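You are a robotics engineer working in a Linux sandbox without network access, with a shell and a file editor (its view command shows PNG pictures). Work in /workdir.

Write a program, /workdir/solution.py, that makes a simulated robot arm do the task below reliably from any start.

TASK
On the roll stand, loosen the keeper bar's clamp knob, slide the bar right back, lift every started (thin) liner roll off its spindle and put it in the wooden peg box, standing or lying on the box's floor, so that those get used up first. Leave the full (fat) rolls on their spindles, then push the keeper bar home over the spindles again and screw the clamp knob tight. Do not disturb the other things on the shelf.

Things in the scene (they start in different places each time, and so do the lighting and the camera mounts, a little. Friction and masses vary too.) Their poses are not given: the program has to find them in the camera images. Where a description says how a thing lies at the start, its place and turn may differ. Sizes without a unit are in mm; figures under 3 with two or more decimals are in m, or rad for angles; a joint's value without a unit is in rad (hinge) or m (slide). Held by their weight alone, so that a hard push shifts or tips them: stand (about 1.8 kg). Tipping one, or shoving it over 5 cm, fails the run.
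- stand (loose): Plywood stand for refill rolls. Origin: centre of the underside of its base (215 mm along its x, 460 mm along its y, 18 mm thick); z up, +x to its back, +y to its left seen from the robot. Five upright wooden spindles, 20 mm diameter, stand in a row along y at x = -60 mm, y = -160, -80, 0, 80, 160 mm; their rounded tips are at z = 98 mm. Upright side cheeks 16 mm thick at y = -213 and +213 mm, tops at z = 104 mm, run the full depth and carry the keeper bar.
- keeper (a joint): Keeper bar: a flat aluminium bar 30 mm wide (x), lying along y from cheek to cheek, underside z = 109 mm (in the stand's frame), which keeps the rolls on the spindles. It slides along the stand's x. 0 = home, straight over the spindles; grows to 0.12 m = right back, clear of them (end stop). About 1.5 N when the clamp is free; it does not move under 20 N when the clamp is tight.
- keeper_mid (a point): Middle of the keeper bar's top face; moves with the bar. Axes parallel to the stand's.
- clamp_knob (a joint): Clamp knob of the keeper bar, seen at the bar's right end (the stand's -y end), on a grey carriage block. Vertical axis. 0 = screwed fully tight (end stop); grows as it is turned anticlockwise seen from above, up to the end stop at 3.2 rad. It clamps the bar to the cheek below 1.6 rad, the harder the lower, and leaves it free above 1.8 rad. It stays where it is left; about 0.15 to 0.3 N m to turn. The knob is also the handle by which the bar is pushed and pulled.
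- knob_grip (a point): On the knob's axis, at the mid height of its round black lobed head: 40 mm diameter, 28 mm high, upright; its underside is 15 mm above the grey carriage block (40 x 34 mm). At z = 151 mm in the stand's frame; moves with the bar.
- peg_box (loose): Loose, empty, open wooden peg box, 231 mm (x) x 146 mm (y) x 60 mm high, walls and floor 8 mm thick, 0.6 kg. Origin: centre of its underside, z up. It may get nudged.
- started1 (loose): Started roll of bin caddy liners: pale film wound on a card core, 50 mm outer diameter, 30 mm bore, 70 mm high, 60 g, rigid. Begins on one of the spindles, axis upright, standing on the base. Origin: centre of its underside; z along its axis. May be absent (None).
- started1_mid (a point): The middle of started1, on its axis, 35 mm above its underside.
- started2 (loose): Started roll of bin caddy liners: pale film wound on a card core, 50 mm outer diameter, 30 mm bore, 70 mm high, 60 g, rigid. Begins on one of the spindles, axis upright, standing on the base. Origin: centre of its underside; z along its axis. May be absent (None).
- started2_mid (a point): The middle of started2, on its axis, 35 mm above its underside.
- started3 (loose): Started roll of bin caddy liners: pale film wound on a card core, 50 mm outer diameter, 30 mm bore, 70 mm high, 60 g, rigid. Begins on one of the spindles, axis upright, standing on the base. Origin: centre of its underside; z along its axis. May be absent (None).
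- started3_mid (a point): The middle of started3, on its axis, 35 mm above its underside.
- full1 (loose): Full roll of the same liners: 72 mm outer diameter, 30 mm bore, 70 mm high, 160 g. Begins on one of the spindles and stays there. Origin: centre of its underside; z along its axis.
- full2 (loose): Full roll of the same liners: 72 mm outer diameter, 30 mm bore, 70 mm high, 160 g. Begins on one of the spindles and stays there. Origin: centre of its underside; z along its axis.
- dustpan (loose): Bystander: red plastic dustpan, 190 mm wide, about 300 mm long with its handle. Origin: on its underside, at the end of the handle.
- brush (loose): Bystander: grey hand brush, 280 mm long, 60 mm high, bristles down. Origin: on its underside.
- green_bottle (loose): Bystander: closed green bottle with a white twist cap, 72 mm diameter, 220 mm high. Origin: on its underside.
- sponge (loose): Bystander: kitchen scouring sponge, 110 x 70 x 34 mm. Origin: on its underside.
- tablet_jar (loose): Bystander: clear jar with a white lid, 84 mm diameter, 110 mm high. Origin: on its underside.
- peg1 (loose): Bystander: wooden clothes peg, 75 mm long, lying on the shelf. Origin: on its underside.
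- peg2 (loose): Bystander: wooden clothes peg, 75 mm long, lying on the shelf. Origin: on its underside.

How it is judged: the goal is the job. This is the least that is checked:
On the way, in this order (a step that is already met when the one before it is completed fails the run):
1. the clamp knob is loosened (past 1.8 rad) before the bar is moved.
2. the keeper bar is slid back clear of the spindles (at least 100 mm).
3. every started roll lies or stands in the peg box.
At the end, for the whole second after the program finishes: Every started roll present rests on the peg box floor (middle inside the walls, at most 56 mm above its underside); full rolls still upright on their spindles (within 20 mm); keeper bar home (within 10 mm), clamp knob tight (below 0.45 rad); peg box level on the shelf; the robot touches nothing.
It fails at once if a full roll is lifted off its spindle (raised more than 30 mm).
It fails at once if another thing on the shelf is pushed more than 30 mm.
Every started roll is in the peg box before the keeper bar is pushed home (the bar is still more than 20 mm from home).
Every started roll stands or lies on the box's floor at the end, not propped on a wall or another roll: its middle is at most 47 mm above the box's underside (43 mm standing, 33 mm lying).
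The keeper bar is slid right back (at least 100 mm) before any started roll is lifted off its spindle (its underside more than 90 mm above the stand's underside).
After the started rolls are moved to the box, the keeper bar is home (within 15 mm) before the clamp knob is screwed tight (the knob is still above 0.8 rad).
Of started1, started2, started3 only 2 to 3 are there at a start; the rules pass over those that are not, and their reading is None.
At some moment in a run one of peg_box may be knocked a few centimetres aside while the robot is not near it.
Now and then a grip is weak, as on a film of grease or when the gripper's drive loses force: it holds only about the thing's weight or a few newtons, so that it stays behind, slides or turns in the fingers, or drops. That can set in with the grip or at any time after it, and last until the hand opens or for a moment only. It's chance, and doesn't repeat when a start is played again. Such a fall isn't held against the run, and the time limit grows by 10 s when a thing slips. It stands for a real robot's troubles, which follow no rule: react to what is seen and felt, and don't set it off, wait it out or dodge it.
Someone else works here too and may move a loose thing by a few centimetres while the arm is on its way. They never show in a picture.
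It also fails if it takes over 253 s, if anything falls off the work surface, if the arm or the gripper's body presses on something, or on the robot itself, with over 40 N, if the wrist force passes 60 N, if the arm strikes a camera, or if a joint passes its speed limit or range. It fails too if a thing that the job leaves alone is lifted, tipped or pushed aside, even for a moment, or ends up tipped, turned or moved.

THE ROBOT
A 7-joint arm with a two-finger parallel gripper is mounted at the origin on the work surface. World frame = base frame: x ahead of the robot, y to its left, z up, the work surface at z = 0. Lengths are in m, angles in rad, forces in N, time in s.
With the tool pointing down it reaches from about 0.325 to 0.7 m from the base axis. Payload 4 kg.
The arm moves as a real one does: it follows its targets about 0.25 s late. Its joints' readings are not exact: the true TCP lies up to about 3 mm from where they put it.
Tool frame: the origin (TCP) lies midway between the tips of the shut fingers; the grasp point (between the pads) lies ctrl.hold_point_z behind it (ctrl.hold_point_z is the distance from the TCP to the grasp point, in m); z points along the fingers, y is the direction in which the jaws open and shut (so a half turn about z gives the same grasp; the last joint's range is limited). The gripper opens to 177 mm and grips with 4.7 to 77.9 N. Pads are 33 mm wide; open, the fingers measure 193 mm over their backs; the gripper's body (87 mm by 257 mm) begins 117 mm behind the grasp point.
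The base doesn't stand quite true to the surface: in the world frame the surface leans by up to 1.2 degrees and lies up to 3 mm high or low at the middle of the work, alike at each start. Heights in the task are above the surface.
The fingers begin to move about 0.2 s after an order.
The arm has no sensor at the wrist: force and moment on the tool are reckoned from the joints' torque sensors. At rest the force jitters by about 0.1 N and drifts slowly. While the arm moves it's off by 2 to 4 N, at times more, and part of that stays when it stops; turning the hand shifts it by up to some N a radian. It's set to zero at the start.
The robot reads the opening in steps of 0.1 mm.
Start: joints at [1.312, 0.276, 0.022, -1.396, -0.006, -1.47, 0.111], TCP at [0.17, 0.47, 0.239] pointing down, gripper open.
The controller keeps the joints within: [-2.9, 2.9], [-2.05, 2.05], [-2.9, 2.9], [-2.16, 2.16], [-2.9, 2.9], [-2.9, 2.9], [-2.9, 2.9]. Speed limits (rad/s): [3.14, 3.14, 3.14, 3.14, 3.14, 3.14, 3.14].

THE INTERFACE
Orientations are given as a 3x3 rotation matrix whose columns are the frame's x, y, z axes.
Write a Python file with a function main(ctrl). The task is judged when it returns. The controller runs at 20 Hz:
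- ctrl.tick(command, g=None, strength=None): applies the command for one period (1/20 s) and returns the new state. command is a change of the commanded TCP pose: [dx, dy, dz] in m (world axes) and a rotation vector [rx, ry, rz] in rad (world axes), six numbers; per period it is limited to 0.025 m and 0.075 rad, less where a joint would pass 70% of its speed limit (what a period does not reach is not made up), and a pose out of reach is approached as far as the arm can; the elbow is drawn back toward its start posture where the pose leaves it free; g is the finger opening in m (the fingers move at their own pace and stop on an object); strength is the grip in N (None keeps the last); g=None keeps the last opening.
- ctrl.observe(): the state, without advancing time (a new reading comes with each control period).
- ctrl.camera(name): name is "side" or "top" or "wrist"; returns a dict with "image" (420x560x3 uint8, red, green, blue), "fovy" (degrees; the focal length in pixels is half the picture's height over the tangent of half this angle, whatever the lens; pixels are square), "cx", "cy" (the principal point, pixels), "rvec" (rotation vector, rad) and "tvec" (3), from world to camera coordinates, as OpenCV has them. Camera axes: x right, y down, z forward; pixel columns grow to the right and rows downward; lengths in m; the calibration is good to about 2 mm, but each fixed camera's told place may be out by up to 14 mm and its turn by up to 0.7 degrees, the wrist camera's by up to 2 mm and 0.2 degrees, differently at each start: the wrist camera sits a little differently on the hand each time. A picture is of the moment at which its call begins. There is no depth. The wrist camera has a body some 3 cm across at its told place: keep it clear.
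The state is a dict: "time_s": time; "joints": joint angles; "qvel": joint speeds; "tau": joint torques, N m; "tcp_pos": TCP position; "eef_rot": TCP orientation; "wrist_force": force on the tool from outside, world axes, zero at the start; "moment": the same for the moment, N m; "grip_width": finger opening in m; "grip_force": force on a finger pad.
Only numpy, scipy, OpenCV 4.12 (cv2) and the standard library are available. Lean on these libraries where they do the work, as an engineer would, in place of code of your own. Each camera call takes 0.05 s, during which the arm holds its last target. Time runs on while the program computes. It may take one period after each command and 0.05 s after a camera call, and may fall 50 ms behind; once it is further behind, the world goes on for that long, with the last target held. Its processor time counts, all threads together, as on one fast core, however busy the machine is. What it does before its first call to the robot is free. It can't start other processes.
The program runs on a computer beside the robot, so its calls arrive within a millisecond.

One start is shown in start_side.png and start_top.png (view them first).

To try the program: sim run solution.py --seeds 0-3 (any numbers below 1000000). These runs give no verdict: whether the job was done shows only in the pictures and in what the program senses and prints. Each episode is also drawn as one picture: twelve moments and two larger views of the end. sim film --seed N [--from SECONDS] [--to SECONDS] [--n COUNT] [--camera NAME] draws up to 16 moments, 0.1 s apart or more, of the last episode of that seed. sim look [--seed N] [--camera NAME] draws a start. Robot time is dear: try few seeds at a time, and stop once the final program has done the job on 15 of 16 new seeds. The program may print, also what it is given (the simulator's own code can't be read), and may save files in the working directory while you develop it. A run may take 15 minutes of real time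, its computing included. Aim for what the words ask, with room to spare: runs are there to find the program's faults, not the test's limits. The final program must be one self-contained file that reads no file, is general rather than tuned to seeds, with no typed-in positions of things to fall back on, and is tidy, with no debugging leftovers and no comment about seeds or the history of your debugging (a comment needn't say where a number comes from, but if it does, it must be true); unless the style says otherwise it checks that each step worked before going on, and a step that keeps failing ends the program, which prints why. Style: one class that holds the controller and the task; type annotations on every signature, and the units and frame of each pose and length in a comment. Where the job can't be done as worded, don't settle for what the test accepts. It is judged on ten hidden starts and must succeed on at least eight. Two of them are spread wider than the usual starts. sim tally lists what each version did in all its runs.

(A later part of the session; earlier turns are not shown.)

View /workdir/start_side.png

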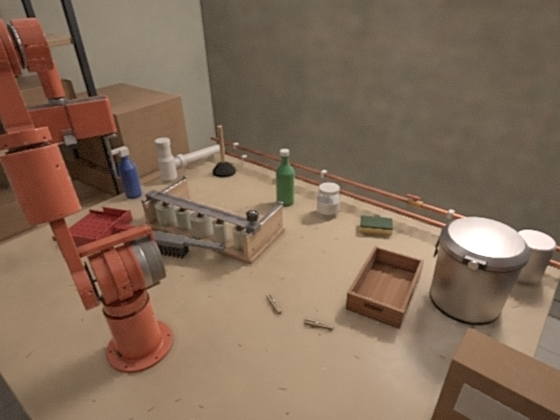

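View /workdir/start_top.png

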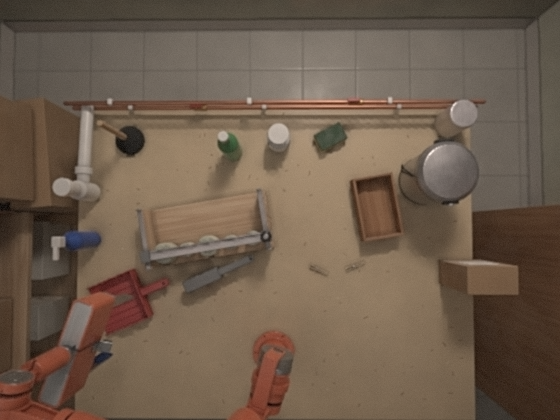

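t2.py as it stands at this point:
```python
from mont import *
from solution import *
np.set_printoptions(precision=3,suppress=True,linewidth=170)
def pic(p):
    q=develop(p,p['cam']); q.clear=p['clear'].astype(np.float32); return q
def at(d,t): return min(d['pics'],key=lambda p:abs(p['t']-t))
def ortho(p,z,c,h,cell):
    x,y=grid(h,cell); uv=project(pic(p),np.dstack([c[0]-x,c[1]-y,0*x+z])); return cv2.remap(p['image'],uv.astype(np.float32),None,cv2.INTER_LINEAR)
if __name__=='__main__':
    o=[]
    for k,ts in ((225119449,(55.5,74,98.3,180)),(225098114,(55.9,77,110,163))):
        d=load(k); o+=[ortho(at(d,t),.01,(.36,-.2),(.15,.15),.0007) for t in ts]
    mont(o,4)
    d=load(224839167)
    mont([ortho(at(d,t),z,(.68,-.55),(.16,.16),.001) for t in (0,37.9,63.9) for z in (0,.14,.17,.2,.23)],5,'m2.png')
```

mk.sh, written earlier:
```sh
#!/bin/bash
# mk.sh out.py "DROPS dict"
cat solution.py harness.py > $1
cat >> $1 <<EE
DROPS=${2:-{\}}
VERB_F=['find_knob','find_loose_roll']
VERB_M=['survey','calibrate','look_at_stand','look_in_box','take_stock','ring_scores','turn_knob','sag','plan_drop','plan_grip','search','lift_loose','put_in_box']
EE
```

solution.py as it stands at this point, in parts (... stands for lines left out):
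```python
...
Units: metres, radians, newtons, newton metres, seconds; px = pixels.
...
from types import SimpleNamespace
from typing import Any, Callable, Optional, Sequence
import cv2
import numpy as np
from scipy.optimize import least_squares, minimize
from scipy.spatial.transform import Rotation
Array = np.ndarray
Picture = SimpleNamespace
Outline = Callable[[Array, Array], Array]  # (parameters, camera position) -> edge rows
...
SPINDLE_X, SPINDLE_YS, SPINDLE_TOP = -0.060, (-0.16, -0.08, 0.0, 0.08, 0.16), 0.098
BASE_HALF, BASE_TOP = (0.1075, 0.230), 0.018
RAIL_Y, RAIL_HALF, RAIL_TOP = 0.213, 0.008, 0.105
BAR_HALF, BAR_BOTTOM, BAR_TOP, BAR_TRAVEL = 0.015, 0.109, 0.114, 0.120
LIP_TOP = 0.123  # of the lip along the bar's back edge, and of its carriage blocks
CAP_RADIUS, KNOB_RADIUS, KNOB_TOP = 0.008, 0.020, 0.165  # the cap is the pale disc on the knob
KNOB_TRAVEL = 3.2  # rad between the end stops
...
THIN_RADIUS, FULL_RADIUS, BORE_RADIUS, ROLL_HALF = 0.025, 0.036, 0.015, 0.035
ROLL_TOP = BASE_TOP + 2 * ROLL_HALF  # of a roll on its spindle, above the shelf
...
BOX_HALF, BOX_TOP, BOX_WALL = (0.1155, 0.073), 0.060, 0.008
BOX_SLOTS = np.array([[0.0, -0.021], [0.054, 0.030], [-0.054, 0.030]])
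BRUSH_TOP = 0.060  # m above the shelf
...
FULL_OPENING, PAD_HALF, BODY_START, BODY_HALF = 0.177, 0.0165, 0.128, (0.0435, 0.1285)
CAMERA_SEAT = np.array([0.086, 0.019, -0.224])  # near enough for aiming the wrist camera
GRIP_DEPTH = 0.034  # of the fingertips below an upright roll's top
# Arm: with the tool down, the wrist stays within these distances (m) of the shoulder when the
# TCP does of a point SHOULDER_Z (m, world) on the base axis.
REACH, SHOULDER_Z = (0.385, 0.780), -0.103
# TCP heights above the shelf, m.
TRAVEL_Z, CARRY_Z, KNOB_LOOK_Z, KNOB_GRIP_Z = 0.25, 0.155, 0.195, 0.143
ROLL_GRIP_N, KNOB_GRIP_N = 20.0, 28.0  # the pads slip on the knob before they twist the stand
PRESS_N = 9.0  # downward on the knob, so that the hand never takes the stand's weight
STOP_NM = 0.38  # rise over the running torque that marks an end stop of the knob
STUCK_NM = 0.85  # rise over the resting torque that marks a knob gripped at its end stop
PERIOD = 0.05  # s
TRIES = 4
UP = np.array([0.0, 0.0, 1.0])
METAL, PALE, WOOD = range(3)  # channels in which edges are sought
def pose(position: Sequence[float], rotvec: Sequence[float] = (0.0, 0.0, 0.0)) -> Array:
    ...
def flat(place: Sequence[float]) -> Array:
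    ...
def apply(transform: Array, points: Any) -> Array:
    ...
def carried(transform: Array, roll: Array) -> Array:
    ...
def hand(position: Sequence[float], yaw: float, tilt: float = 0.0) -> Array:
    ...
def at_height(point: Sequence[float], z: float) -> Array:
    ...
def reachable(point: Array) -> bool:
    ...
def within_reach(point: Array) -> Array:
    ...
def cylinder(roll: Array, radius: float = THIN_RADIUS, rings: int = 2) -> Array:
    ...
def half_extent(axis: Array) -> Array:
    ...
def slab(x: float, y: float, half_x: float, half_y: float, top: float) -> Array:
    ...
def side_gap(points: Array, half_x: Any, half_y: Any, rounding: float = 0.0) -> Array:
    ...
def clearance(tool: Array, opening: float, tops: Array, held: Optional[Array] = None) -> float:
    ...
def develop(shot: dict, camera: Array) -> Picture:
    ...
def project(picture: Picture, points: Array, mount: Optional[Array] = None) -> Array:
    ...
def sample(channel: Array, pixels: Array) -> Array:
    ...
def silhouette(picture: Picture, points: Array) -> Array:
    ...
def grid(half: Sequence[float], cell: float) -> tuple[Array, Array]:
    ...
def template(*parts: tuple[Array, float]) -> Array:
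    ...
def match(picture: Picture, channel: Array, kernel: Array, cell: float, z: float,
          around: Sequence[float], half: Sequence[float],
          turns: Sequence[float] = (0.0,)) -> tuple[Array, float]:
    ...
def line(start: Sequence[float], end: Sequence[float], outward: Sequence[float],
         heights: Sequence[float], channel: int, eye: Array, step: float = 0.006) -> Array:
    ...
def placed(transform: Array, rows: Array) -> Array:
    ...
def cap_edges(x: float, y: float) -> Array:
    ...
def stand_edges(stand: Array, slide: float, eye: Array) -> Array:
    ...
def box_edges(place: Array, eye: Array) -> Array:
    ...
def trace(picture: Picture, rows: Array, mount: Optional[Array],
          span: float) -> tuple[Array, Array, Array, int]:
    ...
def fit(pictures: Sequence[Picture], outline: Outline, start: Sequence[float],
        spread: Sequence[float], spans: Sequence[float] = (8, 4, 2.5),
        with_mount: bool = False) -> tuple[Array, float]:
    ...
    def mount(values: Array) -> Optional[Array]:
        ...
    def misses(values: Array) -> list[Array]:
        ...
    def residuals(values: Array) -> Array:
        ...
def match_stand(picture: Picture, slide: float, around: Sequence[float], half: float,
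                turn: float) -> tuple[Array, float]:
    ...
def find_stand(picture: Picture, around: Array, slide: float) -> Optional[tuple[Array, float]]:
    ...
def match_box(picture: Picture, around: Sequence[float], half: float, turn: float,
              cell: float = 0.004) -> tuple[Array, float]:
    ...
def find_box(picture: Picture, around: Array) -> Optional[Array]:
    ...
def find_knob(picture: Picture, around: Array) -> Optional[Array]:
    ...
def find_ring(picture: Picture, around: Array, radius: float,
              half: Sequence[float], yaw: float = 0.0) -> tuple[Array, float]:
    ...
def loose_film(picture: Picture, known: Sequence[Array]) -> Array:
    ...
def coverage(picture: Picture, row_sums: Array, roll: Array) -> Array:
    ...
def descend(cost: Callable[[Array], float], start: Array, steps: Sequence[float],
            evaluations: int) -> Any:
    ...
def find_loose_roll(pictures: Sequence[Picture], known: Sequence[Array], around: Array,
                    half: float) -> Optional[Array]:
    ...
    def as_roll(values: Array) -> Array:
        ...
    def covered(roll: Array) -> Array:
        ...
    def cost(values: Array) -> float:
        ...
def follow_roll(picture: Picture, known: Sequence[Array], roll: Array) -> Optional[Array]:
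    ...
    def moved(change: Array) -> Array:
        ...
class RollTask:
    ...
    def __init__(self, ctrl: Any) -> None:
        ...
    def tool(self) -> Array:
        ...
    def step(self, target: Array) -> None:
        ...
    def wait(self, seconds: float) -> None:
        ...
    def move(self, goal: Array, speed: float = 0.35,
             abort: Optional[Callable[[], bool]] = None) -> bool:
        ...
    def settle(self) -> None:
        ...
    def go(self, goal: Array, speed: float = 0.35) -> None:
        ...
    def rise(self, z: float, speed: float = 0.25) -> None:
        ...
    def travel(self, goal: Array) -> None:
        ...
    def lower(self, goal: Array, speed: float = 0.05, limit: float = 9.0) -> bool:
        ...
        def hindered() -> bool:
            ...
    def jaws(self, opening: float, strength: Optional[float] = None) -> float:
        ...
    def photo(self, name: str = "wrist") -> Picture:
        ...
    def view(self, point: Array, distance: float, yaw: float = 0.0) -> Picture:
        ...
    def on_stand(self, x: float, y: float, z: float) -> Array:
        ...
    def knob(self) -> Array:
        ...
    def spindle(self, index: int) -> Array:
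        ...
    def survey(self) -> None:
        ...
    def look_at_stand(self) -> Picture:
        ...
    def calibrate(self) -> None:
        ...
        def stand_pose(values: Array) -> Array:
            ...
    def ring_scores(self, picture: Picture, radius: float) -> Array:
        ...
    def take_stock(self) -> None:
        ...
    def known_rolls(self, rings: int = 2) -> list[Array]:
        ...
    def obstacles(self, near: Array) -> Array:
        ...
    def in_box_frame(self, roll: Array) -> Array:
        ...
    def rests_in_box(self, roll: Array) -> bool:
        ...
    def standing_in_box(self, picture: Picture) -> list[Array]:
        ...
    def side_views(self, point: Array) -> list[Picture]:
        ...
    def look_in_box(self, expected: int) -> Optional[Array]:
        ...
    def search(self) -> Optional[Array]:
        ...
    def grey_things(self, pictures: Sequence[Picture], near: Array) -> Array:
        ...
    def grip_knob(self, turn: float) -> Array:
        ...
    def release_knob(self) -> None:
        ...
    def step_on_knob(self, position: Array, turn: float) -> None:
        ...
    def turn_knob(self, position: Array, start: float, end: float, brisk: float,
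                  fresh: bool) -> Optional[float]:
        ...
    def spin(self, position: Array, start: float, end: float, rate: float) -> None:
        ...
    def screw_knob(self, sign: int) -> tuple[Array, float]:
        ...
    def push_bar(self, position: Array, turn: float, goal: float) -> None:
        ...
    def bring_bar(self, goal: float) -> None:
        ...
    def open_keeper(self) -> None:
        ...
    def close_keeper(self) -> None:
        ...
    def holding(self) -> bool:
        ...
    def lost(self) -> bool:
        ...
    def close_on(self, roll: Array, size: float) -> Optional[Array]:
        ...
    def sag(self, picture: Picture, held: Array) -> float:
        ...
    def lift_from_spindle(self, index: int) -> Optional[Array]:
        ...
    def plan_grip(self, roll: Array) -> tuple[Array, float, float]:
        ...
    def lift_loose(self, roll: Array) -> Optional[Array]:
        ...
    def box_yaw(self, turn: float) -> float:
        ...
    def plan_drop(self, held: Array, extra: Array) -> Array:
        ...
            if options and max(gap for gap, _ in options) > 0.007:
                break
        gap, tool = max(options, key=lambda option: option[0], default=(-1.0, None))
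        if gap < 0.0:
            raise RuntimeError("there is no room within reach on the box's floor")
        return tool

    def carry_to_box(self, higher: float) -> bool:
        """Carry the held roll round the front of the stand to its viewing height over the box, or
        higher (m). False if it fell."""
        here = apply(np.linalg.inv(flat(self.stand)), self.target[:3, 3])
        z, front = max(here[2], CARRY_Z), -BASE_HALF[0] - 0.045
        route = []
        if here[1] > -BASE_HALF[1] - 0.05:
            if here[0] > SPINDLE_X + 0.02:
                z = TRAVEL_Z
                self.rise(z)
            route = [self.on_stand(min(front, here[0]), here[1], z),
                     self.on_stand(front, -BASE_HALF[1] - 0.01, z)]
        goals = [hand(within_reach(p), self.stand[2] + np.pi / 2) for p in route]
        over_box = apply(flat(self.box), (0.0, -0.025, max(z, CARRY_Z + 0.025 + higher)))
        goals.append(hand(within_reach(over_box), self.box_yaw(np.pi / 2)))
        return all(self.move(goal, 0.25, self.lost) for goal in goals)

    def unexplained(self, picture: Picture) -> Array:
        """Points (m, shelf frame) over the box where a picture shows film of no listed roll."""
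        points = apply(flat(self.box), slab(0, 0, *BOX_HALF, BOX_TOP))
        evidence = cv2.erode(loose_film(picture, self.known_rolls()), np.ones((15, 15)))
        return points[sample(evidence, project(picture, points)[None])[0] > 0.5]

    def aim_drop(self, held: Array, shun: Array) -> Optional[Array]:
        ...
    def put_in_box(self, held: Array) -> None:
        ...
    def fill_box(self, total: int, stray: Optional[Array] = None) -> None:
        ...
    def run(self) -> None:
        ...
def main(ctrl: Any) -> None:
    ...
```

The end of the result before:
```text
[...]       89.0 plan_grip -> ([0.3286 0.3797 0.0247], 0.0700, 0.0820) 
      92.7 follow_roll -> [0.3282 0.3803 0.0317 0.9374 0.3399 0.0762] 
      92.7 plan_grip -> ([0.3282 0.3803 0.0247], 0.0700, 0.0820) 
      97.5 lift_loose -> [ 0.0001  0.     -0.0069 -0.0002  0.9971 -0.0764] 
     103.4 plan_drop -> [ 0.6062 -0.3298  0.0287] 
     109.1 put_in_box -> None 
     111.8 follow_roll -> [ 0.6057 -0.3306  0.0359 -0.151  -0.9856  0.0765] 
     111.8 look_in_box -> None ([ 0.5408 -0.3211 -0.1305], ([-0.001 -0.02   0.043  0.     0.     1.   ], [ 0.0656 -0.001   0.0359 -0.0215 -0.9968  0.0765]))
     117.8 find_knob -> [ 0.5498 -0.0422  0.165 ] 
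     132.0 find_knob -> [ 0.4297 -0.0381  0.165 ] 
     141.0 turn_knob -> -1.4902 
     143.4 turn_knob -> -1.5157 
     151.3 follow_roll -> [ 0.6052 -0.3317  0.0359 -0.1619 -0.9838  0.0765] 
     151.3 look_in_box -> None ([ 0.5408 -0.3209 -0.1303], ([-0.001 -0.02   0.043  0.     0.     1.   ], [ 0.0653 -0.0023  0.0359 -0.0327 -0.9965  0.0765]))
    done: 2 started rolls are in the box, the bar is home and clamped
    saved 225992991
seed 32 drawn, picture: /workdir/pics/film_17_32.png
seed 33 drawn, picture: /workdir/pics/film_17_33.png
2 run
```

```bash
cd /workdir; sim tally | tail -6; python3 - <<'E'
from t2 import *
o=[]
for k,ts in ((225981490,(57,62.3,147.9)),(225986459,(60,65,147.6)),(226006518,(82,87.5,148.1)),(225992991,(87,92.7,151.3))):
    d=load(k); o+=[at(d,t)['image'] for t in ts]
mont(o,3)
E
```

View /workdir/m.png

```text
version 7, dev.py: 2 runs, on seeds 1-2; peak wrist force 19 N, highest fall 92 mm, largest shift of a thing to be left alone 0 mm
version 8, dev.py: 2 runs, on seeds 23-24; peak wrist force 19 N, highest fall 78 mm, largest shift of a thing to be left alone 7 mm
version 9, dev2.py: 2 runs, on seeds 27-28; peak wrist force 26 N, highest fall 52 mm, largest shift of a thing to be left alone 1 mm
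version 10, dev.py: 2 runs, on seeds 25-26; peak wrist force 19 N, highest fall 82 mm, largest shift of a thing to be left alone 11 mm
version 11, dev2.py: 2 runs, on seeds 32-33; peak wrist force 18 N, highest fall 83 mm, largest shift of a thing to be left alone 25 mm
The program as it stands hasn't run.
```

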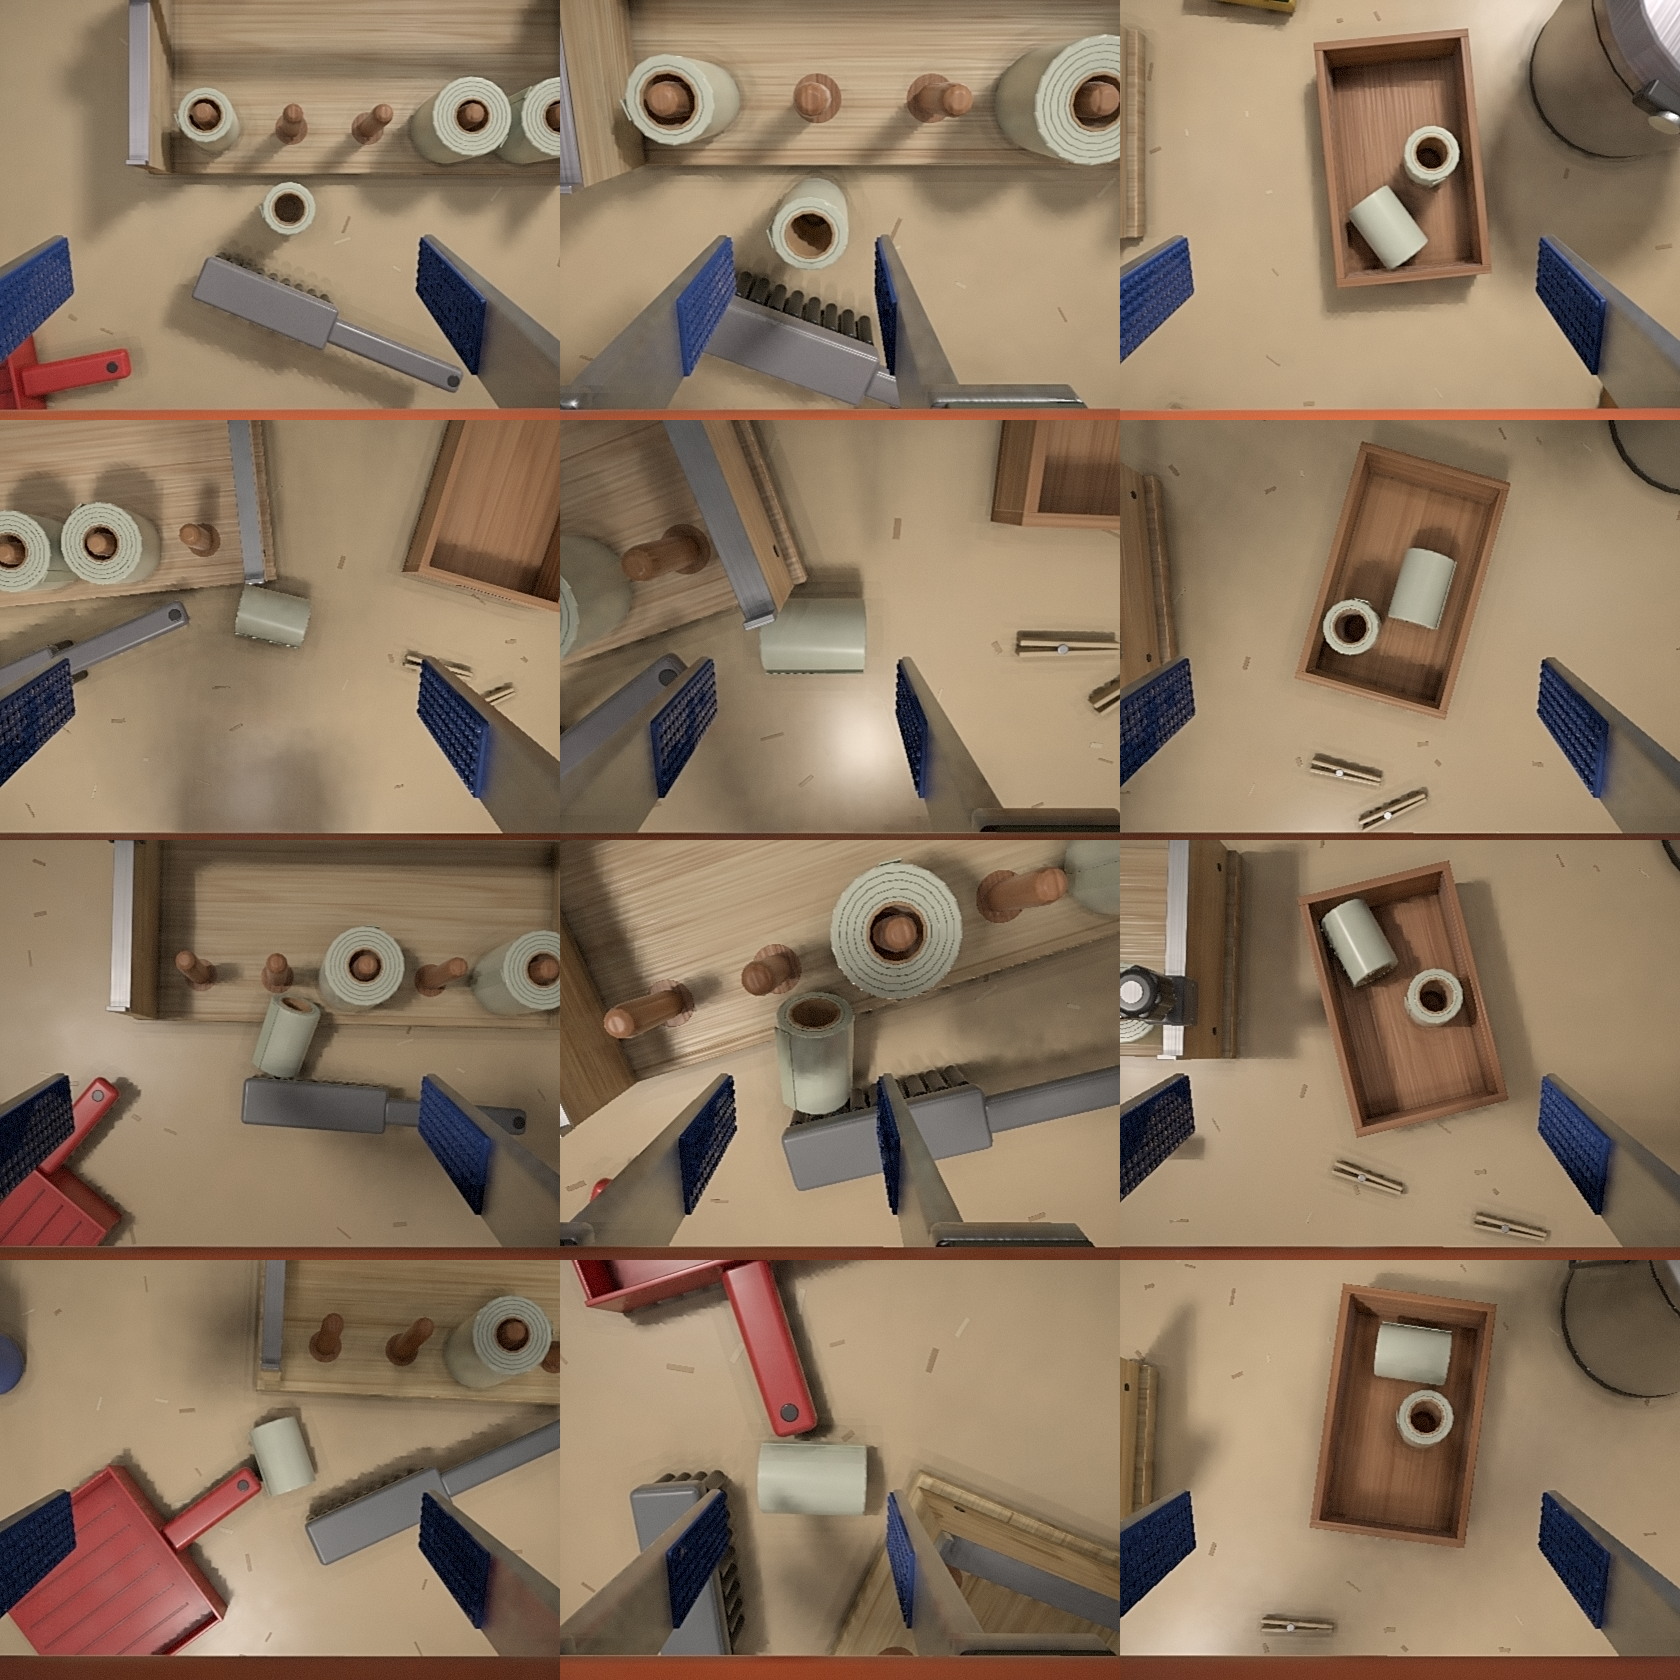

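```bash
cd /workdir; python3 - <<'E'
from t2 import *
import glob
o=[]
for k,c,ts in ((225992991,(.3,.25),(3,64.7,81.1,114.5)),(226006518,(.36,.15),(3,60.3,76.1,112)),(225986459,(.32,.1),(3,37.6,53.7,86.3))):
    d=load(k)
    for t in ts:
        im=ortho(at(d,t),.055,c,(.14,.18),.0008); im[::25,::2]=255; im[::2,::25]=255; o.append(im)
mont(o,4)
for f in sorted(glob.glob('d/r22[56]*.pkl')):
    L=load(f[3:-4])['log']
    if L.shape[1]<13: continue
    on=L[:,12]>.05; i=0; n=0
    for a in np.flatnonzero(on[1:]&~on[:-1])+1:
        b=a+np.argmin(on[a:]); F=L[a:b,12]; w=L[a:b,9]
        if b-a<8 or w[2]<.03: continue
        n+=1; low=np.flatnonzero(F[:-1]<.8*F.max())
        if len(low)>2: print(f,'t=%.1f w=%.3f dur %.1f onset %.2f len %.2f F %.1f'%(L[a,0],w[2],L[b,0]-L[a,0],L[a+low[0],0]-L[a,0],len(low)*.05,np.median(F[low])))
    print(f,n,'grips')
E
```

View /workdir/m.png

```text
d/r225646653.pkl 7 grips
d/r225649456.pkl t=19.9 w=0.042 dur 1.5 onset 0.00 len 0.55 F 0.1
d/r225649456.pkl t=22.8 w=0.042 dur 1.2 onset 0.00 len 0.60 F 0.1
d/r225649456.pkl t=59.1 w=0.050 dur 11.2 onset 0.15 len 0.60 F 3.9
d/r225649456.pkl t=150.6 w=0.042 dur 4.2 onset 0.00 len 0.15 F 0.1
d/r225649456.pkl 11 grips
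d/r225673780.pkl t=42.0 w=0.050 dur 2.2 onset 0.15 len 0.70 F 4.2
d/r225673780.pkl t=103.6 w=0.049 dur 4.2 onset 0.20 len 3.90 F 9.7
d/r225673780.pkl t=119.3 w=0.049 dur 4.1 onset 0.90 len 3.20 F 8.4
d/r225673780.pkl 9 grips
d/r225674353.pkl t=22.6 w=0.042 dur 2.1 onset 0.00 len 1.65 F 0.1
d/r225674353.pkl t=104.6 w=0.049 dur 11.7 onset 0.00 len 11.25 F 19.9
d/r225674353.pkl t=131.0 w=0.050 dur 10.6 onset 0.15 len 0.35 F 6.6
d/r225674353.pkl 11 grips
d/r225981490.pkl 6 grips
d/r225986459.pkl 6 grips
d/r225992991.pkl 6 grips
d/r226006518.pkl 6 grips
```

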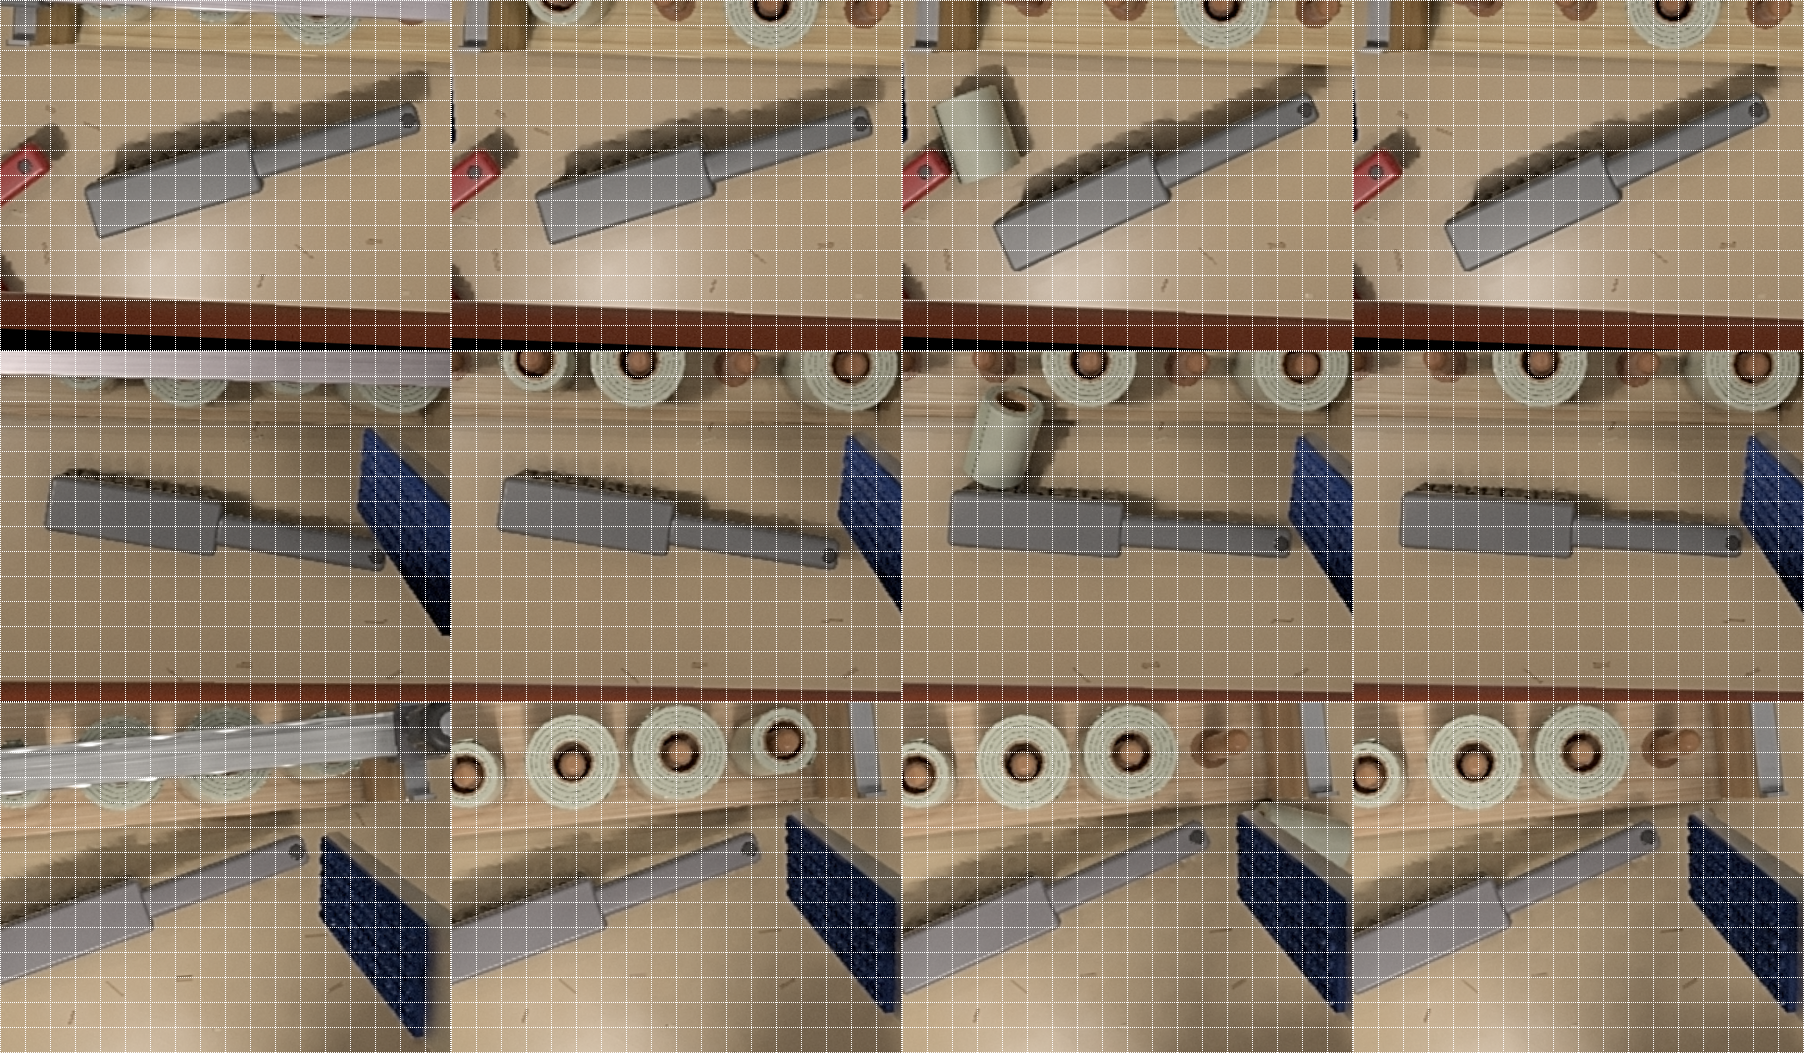

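```bash
cd /workdir; python3 - <<'E'
s=open('solution.py').read()
def rep(a,b):
    global s
    assert s.count(a)==1,a
    s=s.replace(a,b)
def sub(a,b,new):
    global s
    i=s.index(a); j=s.index(b,i); s=s[:i]+new+s[j:]
sub("    def carry_to_box(","    def unexplained(",'''    def carry_to_box(self, higher: float) -> bool:
        """Carry the held roll along the row of spindles, past the knob, to its viewing height over
        the box, or higher (m). False if it fell."""
        here = apply(np.linalg.inv(flat(self.stand)), self.target[:3, 3])
        past_cheek, goals = -RAIL_Y - 0.045, []
        if here[1] > past_cheek - 0.02:
            self.rise(TRAVEL_Z if here[0] > SPINDLE_X + 0.04 else CARRY_Z)
            goals.append(hand(within_reach(self.on_stand(SPINDLE_X, past_cheek, self.target[2, 3])),
                              self.stand[2] + np.pi / 2))
        over_box = apply(flat(self.box), (0.0, -0.025, CARRY_Z + 0.02 + higher))
        goals.append(hand(within_reach(over_box), self.box_yaw(np.pi / 2)))
        return all(self.move(goal, 0.22, self.lost) for goal in goals)

''')
rep("0.25, 0.155, 0.195, 0.143","0.25, 0.160, 0.195, 0.143")
open('solution.py','w').write(s)
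s=open('harness.py').read()
s+='''
def row(y): return lambda t,dt: dt>1.9 and apply(np.linalg.inv(flat(t.stand)),t.tool()[:3,3])[1]<y
'''
open('harness.py','w').write(s)
E
./mk.sh dev.py "{1:2.3,3:row(-.03)}";  ./mk.sh dev2.py "{0:row(-.17),2:2.6}"; sim run dev.py --seeds 32-33 & sim run dev2.py --seeds 34-35 > o2.txt; wait; cat o2.txt; sim tally | tail -3
```

```text
seed 32: ran (101.3 s, 0.95 s of it while the program computed)
  peaks (forces smoothed over 0.04 s; joint_speed as a share of its limit): {'wrist_N': 14.22, 'joint_speed': 0.67}; upsets: ['peg_box knocked at 22.6 s']
  printed:
       0.0 survey -> None ([0.55  0.204 0.   ], [ 0.5125 -0.248   0.24  ])
      12.7 calibrate -> None ([ 0.5514  0.1782 -0.0256], [ 0.0022 -0.0126  0.9999 -0.0002], [-0.0005  0.0014  0.0015])
      14.6 find_knob -> [ 0.4861 -0.033   0.165 ] 
      23.9 turn_knob -> 1.5842 
      26.2 turn_knob -> 1.6126 
      36.4 take_stock -> None ((0, 2), (1, 3))
      36.9 take_stock -> None ((0, 2), (1, 3))
      44.1 sag -> 0.0040 
      47.8 sag -> 0.0020 
      47.8 plan_drop -> [ 0.502  -0.2453  0.0462] 
      52.7 put_in_box -> None 
      56.9 look_in_box -> None ([ 0.4972 -0.2254  0.2473], ([-0.001 -0.021  0.043  0.     0.     1.   ]))
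      59.9 take_stock -> None ((0, 2), (3))
      67.8 sag -> 0.0040 
    ** test drop at 68.2917 [0.4924 0.2336 0.1589]
    the roll fell on its way into the box
      69.8 put_in_box -> None 
      72.8 look_in_box -> None ([ 0.4971 -0.2254  0.2477], ([-0.001 -0.021  0.043  0.     0.     1.   ]))
      75.8 take_stock -> None ((0, 2), ())
      84.0 find_loose_roll -> None 
      98.5 find_loose_roll -> None 
     100.0 search -> None 
    stopped: a started roll is neither in the box nor anywhere in sight
    saved 226183370
seed 33: stopped at 232.42 s: the program stopped with an error, or used up its computing time (232.42 s, 4.97 s of it while the program computed)
  peaks (forces smoothed over 0.04 s; joint_speed as a share of its limit): {'wrist_N': 15.19, 'joint_speed': 0.69}; upsets: ['peg_box knocked at 10.2 s', 'peg_box was moved 18 mm at 48.3 s']
  printed:
    Traceback (most recent call last):
      File "/workdir/dev.py", line 1271, in main
        k=int(time.time()*1000)%10**9; pickle.dump(dict(pics=pics,log=np.array(log)),open(f'/workdir/d/r{k}.pkl','wb')); print('saved',k)
                                       ~~~~~~~~~~~^^^^^^^^^^^^^^^^^^^^^^^^^^^^^^^^^^^^^^^^^^^^^^^^^^^^^^^^^^^^^^^^^^^^^
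    OSError: [Errno 27] File too large
       0.0 survey -> None ([ 0.4971  0.1759 -0.04  ], [ 0.4735 -0.3113 -0.16  ])
      12.7 calibrate -> None ([ 0.4988  0.1725 -0.0478], [ 0.0036 -0.0163  0.9999 -0.0013], [-0.001   0.0028  0.0017])
      14.6 find_knob -> [ 0.4291 -0.0373  0.165 ] 
      23.6 turn_knob -> 1.4941 
      26.0 turn_knob -> 1.5212 
      36.2 take_stock -> None ((0, 2), (3, 4))
      37.7 take_stock -> None ((0, 2), (3, 4))
      45.4 sag -> 0.0020 
      50.1 sag -> 0.0020 
      52.2 sag -> 0.0020 
      52.2 plan_drop -> [ 0.5383 -0.342   0.0461] 
      57.4 put_in_box -> None 
      61.3 look_in_box -> None ([ 0.541  -0.3209 -0.1313], ([-0.001 -0.021  0.043  0.     0.     1.   ]))
      64.6 take_stock -> None ((0, 2), (4))
      72.5 sag -> 0.0000 
    ** test drop at 73.0417 [0.4427 0.2987 0.1563]
    the roll fell on its way into the box
      74.6 put_in_box -> None 
      77.5 look_in_box -> None ([ 0.541  -0.3208 -0.1298], ([-0.001 -0.021  0.043  0.     0.     1.   ]))
      80.8 take_stock -> None ((0, 2), ())
      88.7 find_loose_roll -> [ 0.5311  0.3421  0.0426 -0.9553  0.2725 -0.1143] 
      88.7 search -> [ 0.5311  0.3421  0.0426 -0.9553  0.2725 -0.1143] 
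      88.7 plan_grip -> ([0.5382 0.3401 0.0356], 0.0700, 0.0920) 
      92.7 follow_roll -> None 
    the dropped roll has moved on
      92.7 lift_loose -> None 
      97.1 look_in_box -> None ([ 0.5409 -0.3208 -0.13  ], ([-0.001 -0.021  0.043  0.     0.     1.   ]))
     100.4 take_stock -> None ((0, 2), ())
     108.0 find_loose_roll -> [ 0.5298  0.3425  0.0448  0.9572 -0.2871  0.0369] 
     108.0 search -> [ 0.5298  0.3425  0.0448  0.9572 -0.2871  0.0369] 
     108.0 plan_grip -> ([0.5368 0.3404 0.0378], 0.0700, 0.0920) 
     112.2 follow_roll -> None 
    the dropped roll has moved on
     112.2 lift_loose -> None 
     116.6 look_in_box -> None ([ 0.5409 -0.3209 -0.1289], ([-0.001 -0.021  0.043  0.     0.     1.   ]))
     119.9 take_stock -> None ((0, 2), ())
     127.5 find_loose_roll -> [ 0.5301  0.3425  0.0447  0.9584 -0.2707  0.0908] 
     127.5 search -> [ 0.5301  0.3425  0.0447  0.9584 -0.2707  0.0908] 
     127.5 plan_grip -> ([0.5372 0.3405 0.0377], 0.0700, 0.0920) 
     131.5 follow_roll -> None 
    the dropped roll has moved on
     131.5 lift_loose -> None 
     136.0 look_in_box -> None ([ 0.541  -0.3209 -0.1301], ([-0.001 -0.021  0.043  0.     0.     1.   ]))
     139.2 take_stock -> None ((0, 2), ())
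     146.9 find_loose_roll -> [ 0.5304  0.3424  0.0442 -0.9541  0.2786 -0.1096] 
     146.9 search -> [ 0.5304  0.3424  0.0442 -0.9541  0.2786 -0.1096] 
     146.9 plan_grip -> ([0.5374 0.3404 0.0372], 0.0700, 0.0920) 
     150.8 follow_roll -> None 
    the dropped roll has moved on
     150.8 lift_loose -> None 
     155.3 look_in_box -> None ([ 0.541  -0.3209 -0.1301], ([-0.001 -0.021  0.043  0.     0.     1.   ]))
     158.5 take_stock -> None ((0, 2), ())
     166.2 find_loose_roll -> [ 0.5304  0.3423  0.0442 -0.956   0.2726 -0.1082] 
     166.2 search -> [ 0.5304  0.3423  0.0442 -0.956   0.2726 -0.1082] 
     166.2 plan_grip -> ([0.5374 0.3403 0.0372], 0.0700, 0.0920) 
     170.3 follow_roll -> None 
    the dropped roll has moved on
     170.3 lift_loose -> None 
     174.7 look_in_box -> None ([ 0.541  -0.3209 -0.1295], ([-0.001 -0.021  0.043  0.     0.     1.   ]))
     178.0 take_stock -> None ((0, 2), ())
     185.7 find_loose_roll -> [ 0.5301  0.3426  0.0433 -0.956   0.2843 -0.0725] 
     185.7 search -> [ 0.5301  0.3426  0.0433 -0.956   0.2843 -0.0725] 
     185.7 plan_grip -> ([0.5371 0.3405 0.0363], 0.0700, 0.0920) 
     189.6 follow_roll -> None 
    the dropped roll has moved on
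     189.6 lift_loose -> None 
     194.1 look_in_box -> None ([ 0.5409 -0.3209 -0.1296], ([-0.001 -0.021  0.043  0.     0.     1.   ]))
     197.3 take_stock -> None ((0, 2), ())
     205.0 find_loose_roll -> [ 0.5303  0.3424  0.0449 -0.9552  0.2753 -0.1088] 
     205.0 search -> [ 0.5303  0.3424  0.0449 -0.9552  0.2753 -0.1088] 
     205.0 plan_grip -> ([0.5374 0.3403 0.0379], 0.0700, 0.0920) 
     208.8 follow_roll -> None 
    the dropped roll has moved on
     208.8 lift_loose -> None 
     213.2 look_in_box -> None ([ 0.541  -0.3208 -0.1302], ([-0.001 -0.021  0.043  0.     0.     1.   ]))
     216.5 take_stock -> None ((0, 2), ())
     224.1 find_loose_roll -> [ 0.5303  0.3424  0.044   0.9506 -0.2964  0.0926] 
     224.1 search -> [ 0.5303  0.3424  0.044   0.9506 -0.2964  0.0926] 
     224.1 plan_grip -> ([0.5373 0.3402 0.037 ], 0.0700, 0.0920) 
     228.0 follow_roll -> None 
    the dropped roll has moved on
     228.0 lift_loose -> None 
     232.4 look_in_box -> None ([ 0.5409 -0.3209 -0.1292], ([-0.001 -0.021  0.043  0.     0.     1.   ]))
    stopped: the started rolls keep failing to reach the box
seed 32 drawn, picture: /workdir/pics/film_22_32.png
seed 33 drawn, picture: /workdir/pics/film_22_33.png
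2 run
seed 34: ran (205.92 s, 2.62 s of it while the program computed)
  peaks (forces smoothed over 0.04 s; joint_speed as a share of its limit): {'wrist_N': 19.64, 'joint_speed': 0.69}
  printed:
       0.0 survey -> None ([0.4686 0.2711 0.08  ], [ 0.4582 -0.3256  0.08  ])
      12.6 calibrate -> None ([0.4768 0.2802 0.0808], [-0.0035 -0.0173  0.9998  0.0039], [-0.0002  0.0006  0.0007])
      14.4 find_knob -> [0.434  0.0632 0.165 ] 
      23.5 turn_knob -> 1.5271 
      25.8 turn_knob -> 1.5423 
      36.0 take_stock -> None ((2, 4), (0, 1, 3))
      37.5 take_stock -> None ((2, 4), (0, 1, 3))
      45.4 sag -> 0.0040 
    ** test drop at 45.8083 [0.4348 0.1074 0.1618]
    the roll fell on its way into the box
      47.3 put_in_box -> None 
      50.4 look_in_box -> None ([ 0.4588 -0.323   0.0507], ())
      53.9 take_stock -> None ((2, 4), (1, 3))
      62.4 find_loose_roll -> [ 0.4223  0.0009  0.025  -0.1114  0.9938  0.0006] 
      62.4 search -> [ 0.4223  0.0009  0.025  -0.1114  0.9938  0.0006] 
      62.4 plan_grip -> ([0.415 0.    0.018], 0.0500, 0.0720) 
      66.2 follow_roll -> [ 0.4226  0.0012  0.025  -0.1096  0.994   0.0006] 
      66.2 plan_grip -> ([0.4153 0.0004 0.018 ], 0.0500, 0.0720) 
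      71.3 lift_loose -> [ 0.      0.     -0.0069 -1.     -0.     -0.0006] 
      77.3 plan_drop -> [ 0.4611 -0.3445  0.0261] 
      82.2 put_in_box -> None 
      86.3 follow_roll -> [ 0.4633 -0.346   0.0316  0.022  -0.9998  0.0013] 
      86.3 look_in_box -> None ([ 0.4588 -0.323   0.0508], ([ 0.0033 -0.0232  0.0316 -0.0288 -0.9996  0.0013]))
      89.9 take_stock -> None ((2, 4), (1, 3))
      97.8 sag -> 0.0020 
    ** test drop at 98.575 [0.4328 0.1128 0.1618]
    the roll fell on its way into the box
     100.0 put_in_box -> None 
     103.1 follow_roll -> [ 0.4625 -0.3452  0.0316  0.0429 -0.9991  0.0013] 
     103.1 look_in_box -> None ([ 0.4587 -0.3229  0.0509], ([ 0.0026 -0.0225  0.0316 -0.008  -1.      0.0013]))
     106.6 take_stock -> None ((2, 4), (3))
     115.1 find_loose_roll -> [ 0.4414 -0.0002  0.0252 -0.0368  0.9993 -0.0032] 
     115.1 search -> [ 0.4414 -0.0002  0.0252 -0.0368  0.9993 -0.0032] 
     115.1 plan_grip -> ([ 0.4414 -0.0002  0.0182], 0.0500, 0.0720) 
     118.8 follow_roll -> [ 0.4411  0.0003  0.0252 -0.0418  0.9991 -0.0032] 
     118.8 plan_grip -> ([0.4411 0.0003 0.0182], 0.0500, 0.0720) 
     123.8 lift_loose -> [-0.      0.     -0.0069 -1.     -0.0003  0.0032] 
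     130.0 plan_drop -> [ 0.3947 -0.3381  0.0262] 
     135.7 put_in_box -> None 
     138.5 follow_roll -> [ 0.4595 -0.3457  0.0316  0.0747 -0.9972  0.0013] 
     138.5 follow_roll -> [ 0.3953 -0.3406  0.0314 -0.9981 -0.0622 -0.0012] 
     138.5 look_in_box -> None ([ 0.4588 -0.323   0.051 ], ([-0.0005 -0.0227  0.0316  0.0238 -0.9997  0.0013], [-0.0643 -0.0144  0.0314 -0.9999 -0.0112 -0.0012]))
     142.0 take_stock -> None ((2, 4), (3))
     149.9 sag -> 0.0020 
     155.2 sag -> 0.0020 
     155.2 plan_drop -> [ 0.5255 -0.3198  0.0458] 
     161.2 put_in_box -> None 
     163.7 follow_roll -> [ 0.4601 -0.3456  0.0316  0.0565 -0.9984  0.0013] 
     163.7 follow_roll -> [ 0.3937 -0.3398  0.0314 -0.9904 -0.1382 -0.0012] 
     163.7 look_in_box -> None ([ 0.4588 -0.3229  0.0509], ([ 0.066 -0.001  0.043  0.     0.     1.   ], [ 0.0002 -0.0227  0.0316  0.0056 -1.      0.0013], [-0.0659 -0.0135  0.0314 -0.9962 -0.0876 -0.0012]))
     170.7 find_knob -> [0.5547 0.0735 0.165 ] 
     185.7 find_knob -> [0.4352 0.0625 0.165 ] 
     193.9 turn_knob -> -1.4898 
     196.2 turn_knob -> -1.5152 
     204.5 follow_roll -> [ 0.4601 -0.3455  0.0316  0.0671 -0.9977  0.0013] 
     204.5 follow_roll -> [ 0.3948 -0.3397  0.0314 -0.9965 -0.0834 -0.0012] 
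     204.5 look_in_box -> None ([ 0.4588 -0.3228  0.0509], ([ 0.066 -0.001  0.043  0.     0.     1.   ], [ 0.0001 -0.0228  0.0316  0.0163 -0.9999  0.0013], [-0.0648 -0.0136  0.0314 -0.9995 -0.0326 -0.0012]))
    done: 3 started rolls are in the box, the bar is home and clamped
    saved 226304078
seed 35: ran (178.11 s, 2.06 s of it while the program computed)
  peaks (forces smoothed over 0.04 s; joint_speed as a share of its limit): {'wrist_N': 19.11, 'joint_speed': 0.62}; upsets: ['peg_box was moved 22 mm at 5.5 s']
  printed:
       0.0 survey -> None ([0.5271 0.0686 0.2   ], [ 0.557  -0.3195  0.16  ])
      12.9 calibrate -> None ([0.5265 0.0645 0.1769], [-0.0006 -0.0171  0.9999 -0.0005], [-0.0011  0.0005  0.0007])
      14.9 find_knob -> [ 0.5051 -0.1556  0.165 ] 
      24.2 turn_knob -> 1.6014 
      26.6 turn_knob -> 1.6321 
      36.8 take_stock -> None ((0, 2), (1, 3, 4))
      37.8 take_stock -> None ((0, 2), (1, 3, 4))
      45.0 sag -> 0.0040 
    ** test drop at 45.8417 [ 0.4989 -0.1172  0.1629]
    the roll fell on its way into the box
      47.3 put_in_box -> None 
      50.5 look_in_box -> None ([ 0.5571 -0.346   0.1471], ())
      53.4 take_stock -> None ((0, 2), (3, 4))
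      61.4 find_loose_roll -> [ 0.5149 -0.2248  0.0265 -0.0876  0.9961  0.007 ] 
      61.4 search -> [ 0.5149 -0.2248  0.0265 -0.0876  0.9961  0.007 ] 
      61.4 plan_grip -> ([ 0.5149 -0.2248  0.0195], 0.0500, 0.0720) 
      65.7 follow_roll -> [ 0.5151 -0.2245  0.0265 -0.1137  0.9935  0.007 ] 
      65.7 plan_grip -> ([ 0.5151 -0.2245  0.0195], 0.0500, 0.0720) 
      71.1 lift_loose -> [-0.0001  0.     -0.0069 -1.     -0.0002 -0.0071] 
      75.2 plan_drop -> [ 0.5603 -0.3676  0.0264] 
      80.0 put_in_box -> None 
      84.2 follow_roll -> [ 0.5582 -0.3668  0.0339  0.1299 -0.9915  0.0085] 
      84.2 look_in_box -> None ([ 0.5572 -0.3462  0.1463], ([-0.002  -0.0205  0.0339 -0.016  -0.9998  0.0085]))
      87.2 take_stock -> None ((0, 2), (3, 4))
    the roll slipped on its way off the spindle
     101.2 sag -> 0.0040 
     105.5 sag -> 0.0040 
     105.5 plan_drop -> [ 0.6225 -0.3371  0.0481] 
     111.6 put_in_box -> None 
     114.2 follow_roll -> [ 0.5598 -0.367   0.0339  0.1041 -0.9945  0.0085] 
     114.2 look_in_box -> None ([ 0.5571 -0.3463  0.1464], ([ 0.066 -0.001  0.043  0.     0.     1.   ], [-0.0004 -0.0209  0.0339 -0.0421 -0.9991  0.0085]))
     117.2 take_stock -> None ((0, 2), (4))
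     125.0 sag -> 0.0020 
     129.8 sag -> 0.0020 
     129.8 plan_drop -> [ 0.4918 -0.3563  0.0459] 
     135.7 put_in_box -> None 
     137.9 follow_roll -> [ 0.5596 -0.3671  0.0339  0.1202 -0.9927  0.0085] 
     137.9 look_in_box -> None ([ 0.5572 -0.3463  0.1459], ([-0.065  0.     0.043  0.     0.     1.   ], [ 0.066 -0.001  0.043  0.     0.     1.   ], [-0.0006 -0.0209  0.0339 -0.0254 -0.9996  0.0085]))
     144.3 find_knob -> [ 0.6223 -0.1348  0.165 ] 
     158.5 find_knob -> [ 0.5058 -0.1563  0.165 ] 
     166.7 turn_knob -> -1.4767 
     169.0 turn_knob -> -1.5016 
     176.7 follow_roll -> [ 0.5596 -0.3664  0.0339  0.1261 -0.992   0.0085] 
     176.7 look_in_box -> None ([ 0.5572 -0.3462  0.1462], ([-0.065  0.     0.043  0.     0.     1.   ], [ 0.066 -0.001  0.043  0.     0.     1.   ], [-0.0006 -0.0203  0.0339 -0.0198 -0.9998  0.0085]))
    done: 3 started rolls are in the box, the bar is home and clamped
    saved 226298418
seed 34 drawn, picture: /workdir/pics/film_23_34.png
seed 35 drawn, picture: /workdir/pics/film_23_35.png
2 run
version 12, dev.py: 2 runs, on seeds 32-33; peak wrist force 15 N, highest fall 19 mm, largest shift of a thing to be left alone 1 mm
version 13, dev2.py: 2 runs, on seeds 34-35; peak wrist force 20 N, highest fall 41 mm, largest shift of a thing to be left alone 1 mm
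The program as it stands hasn't run.
```

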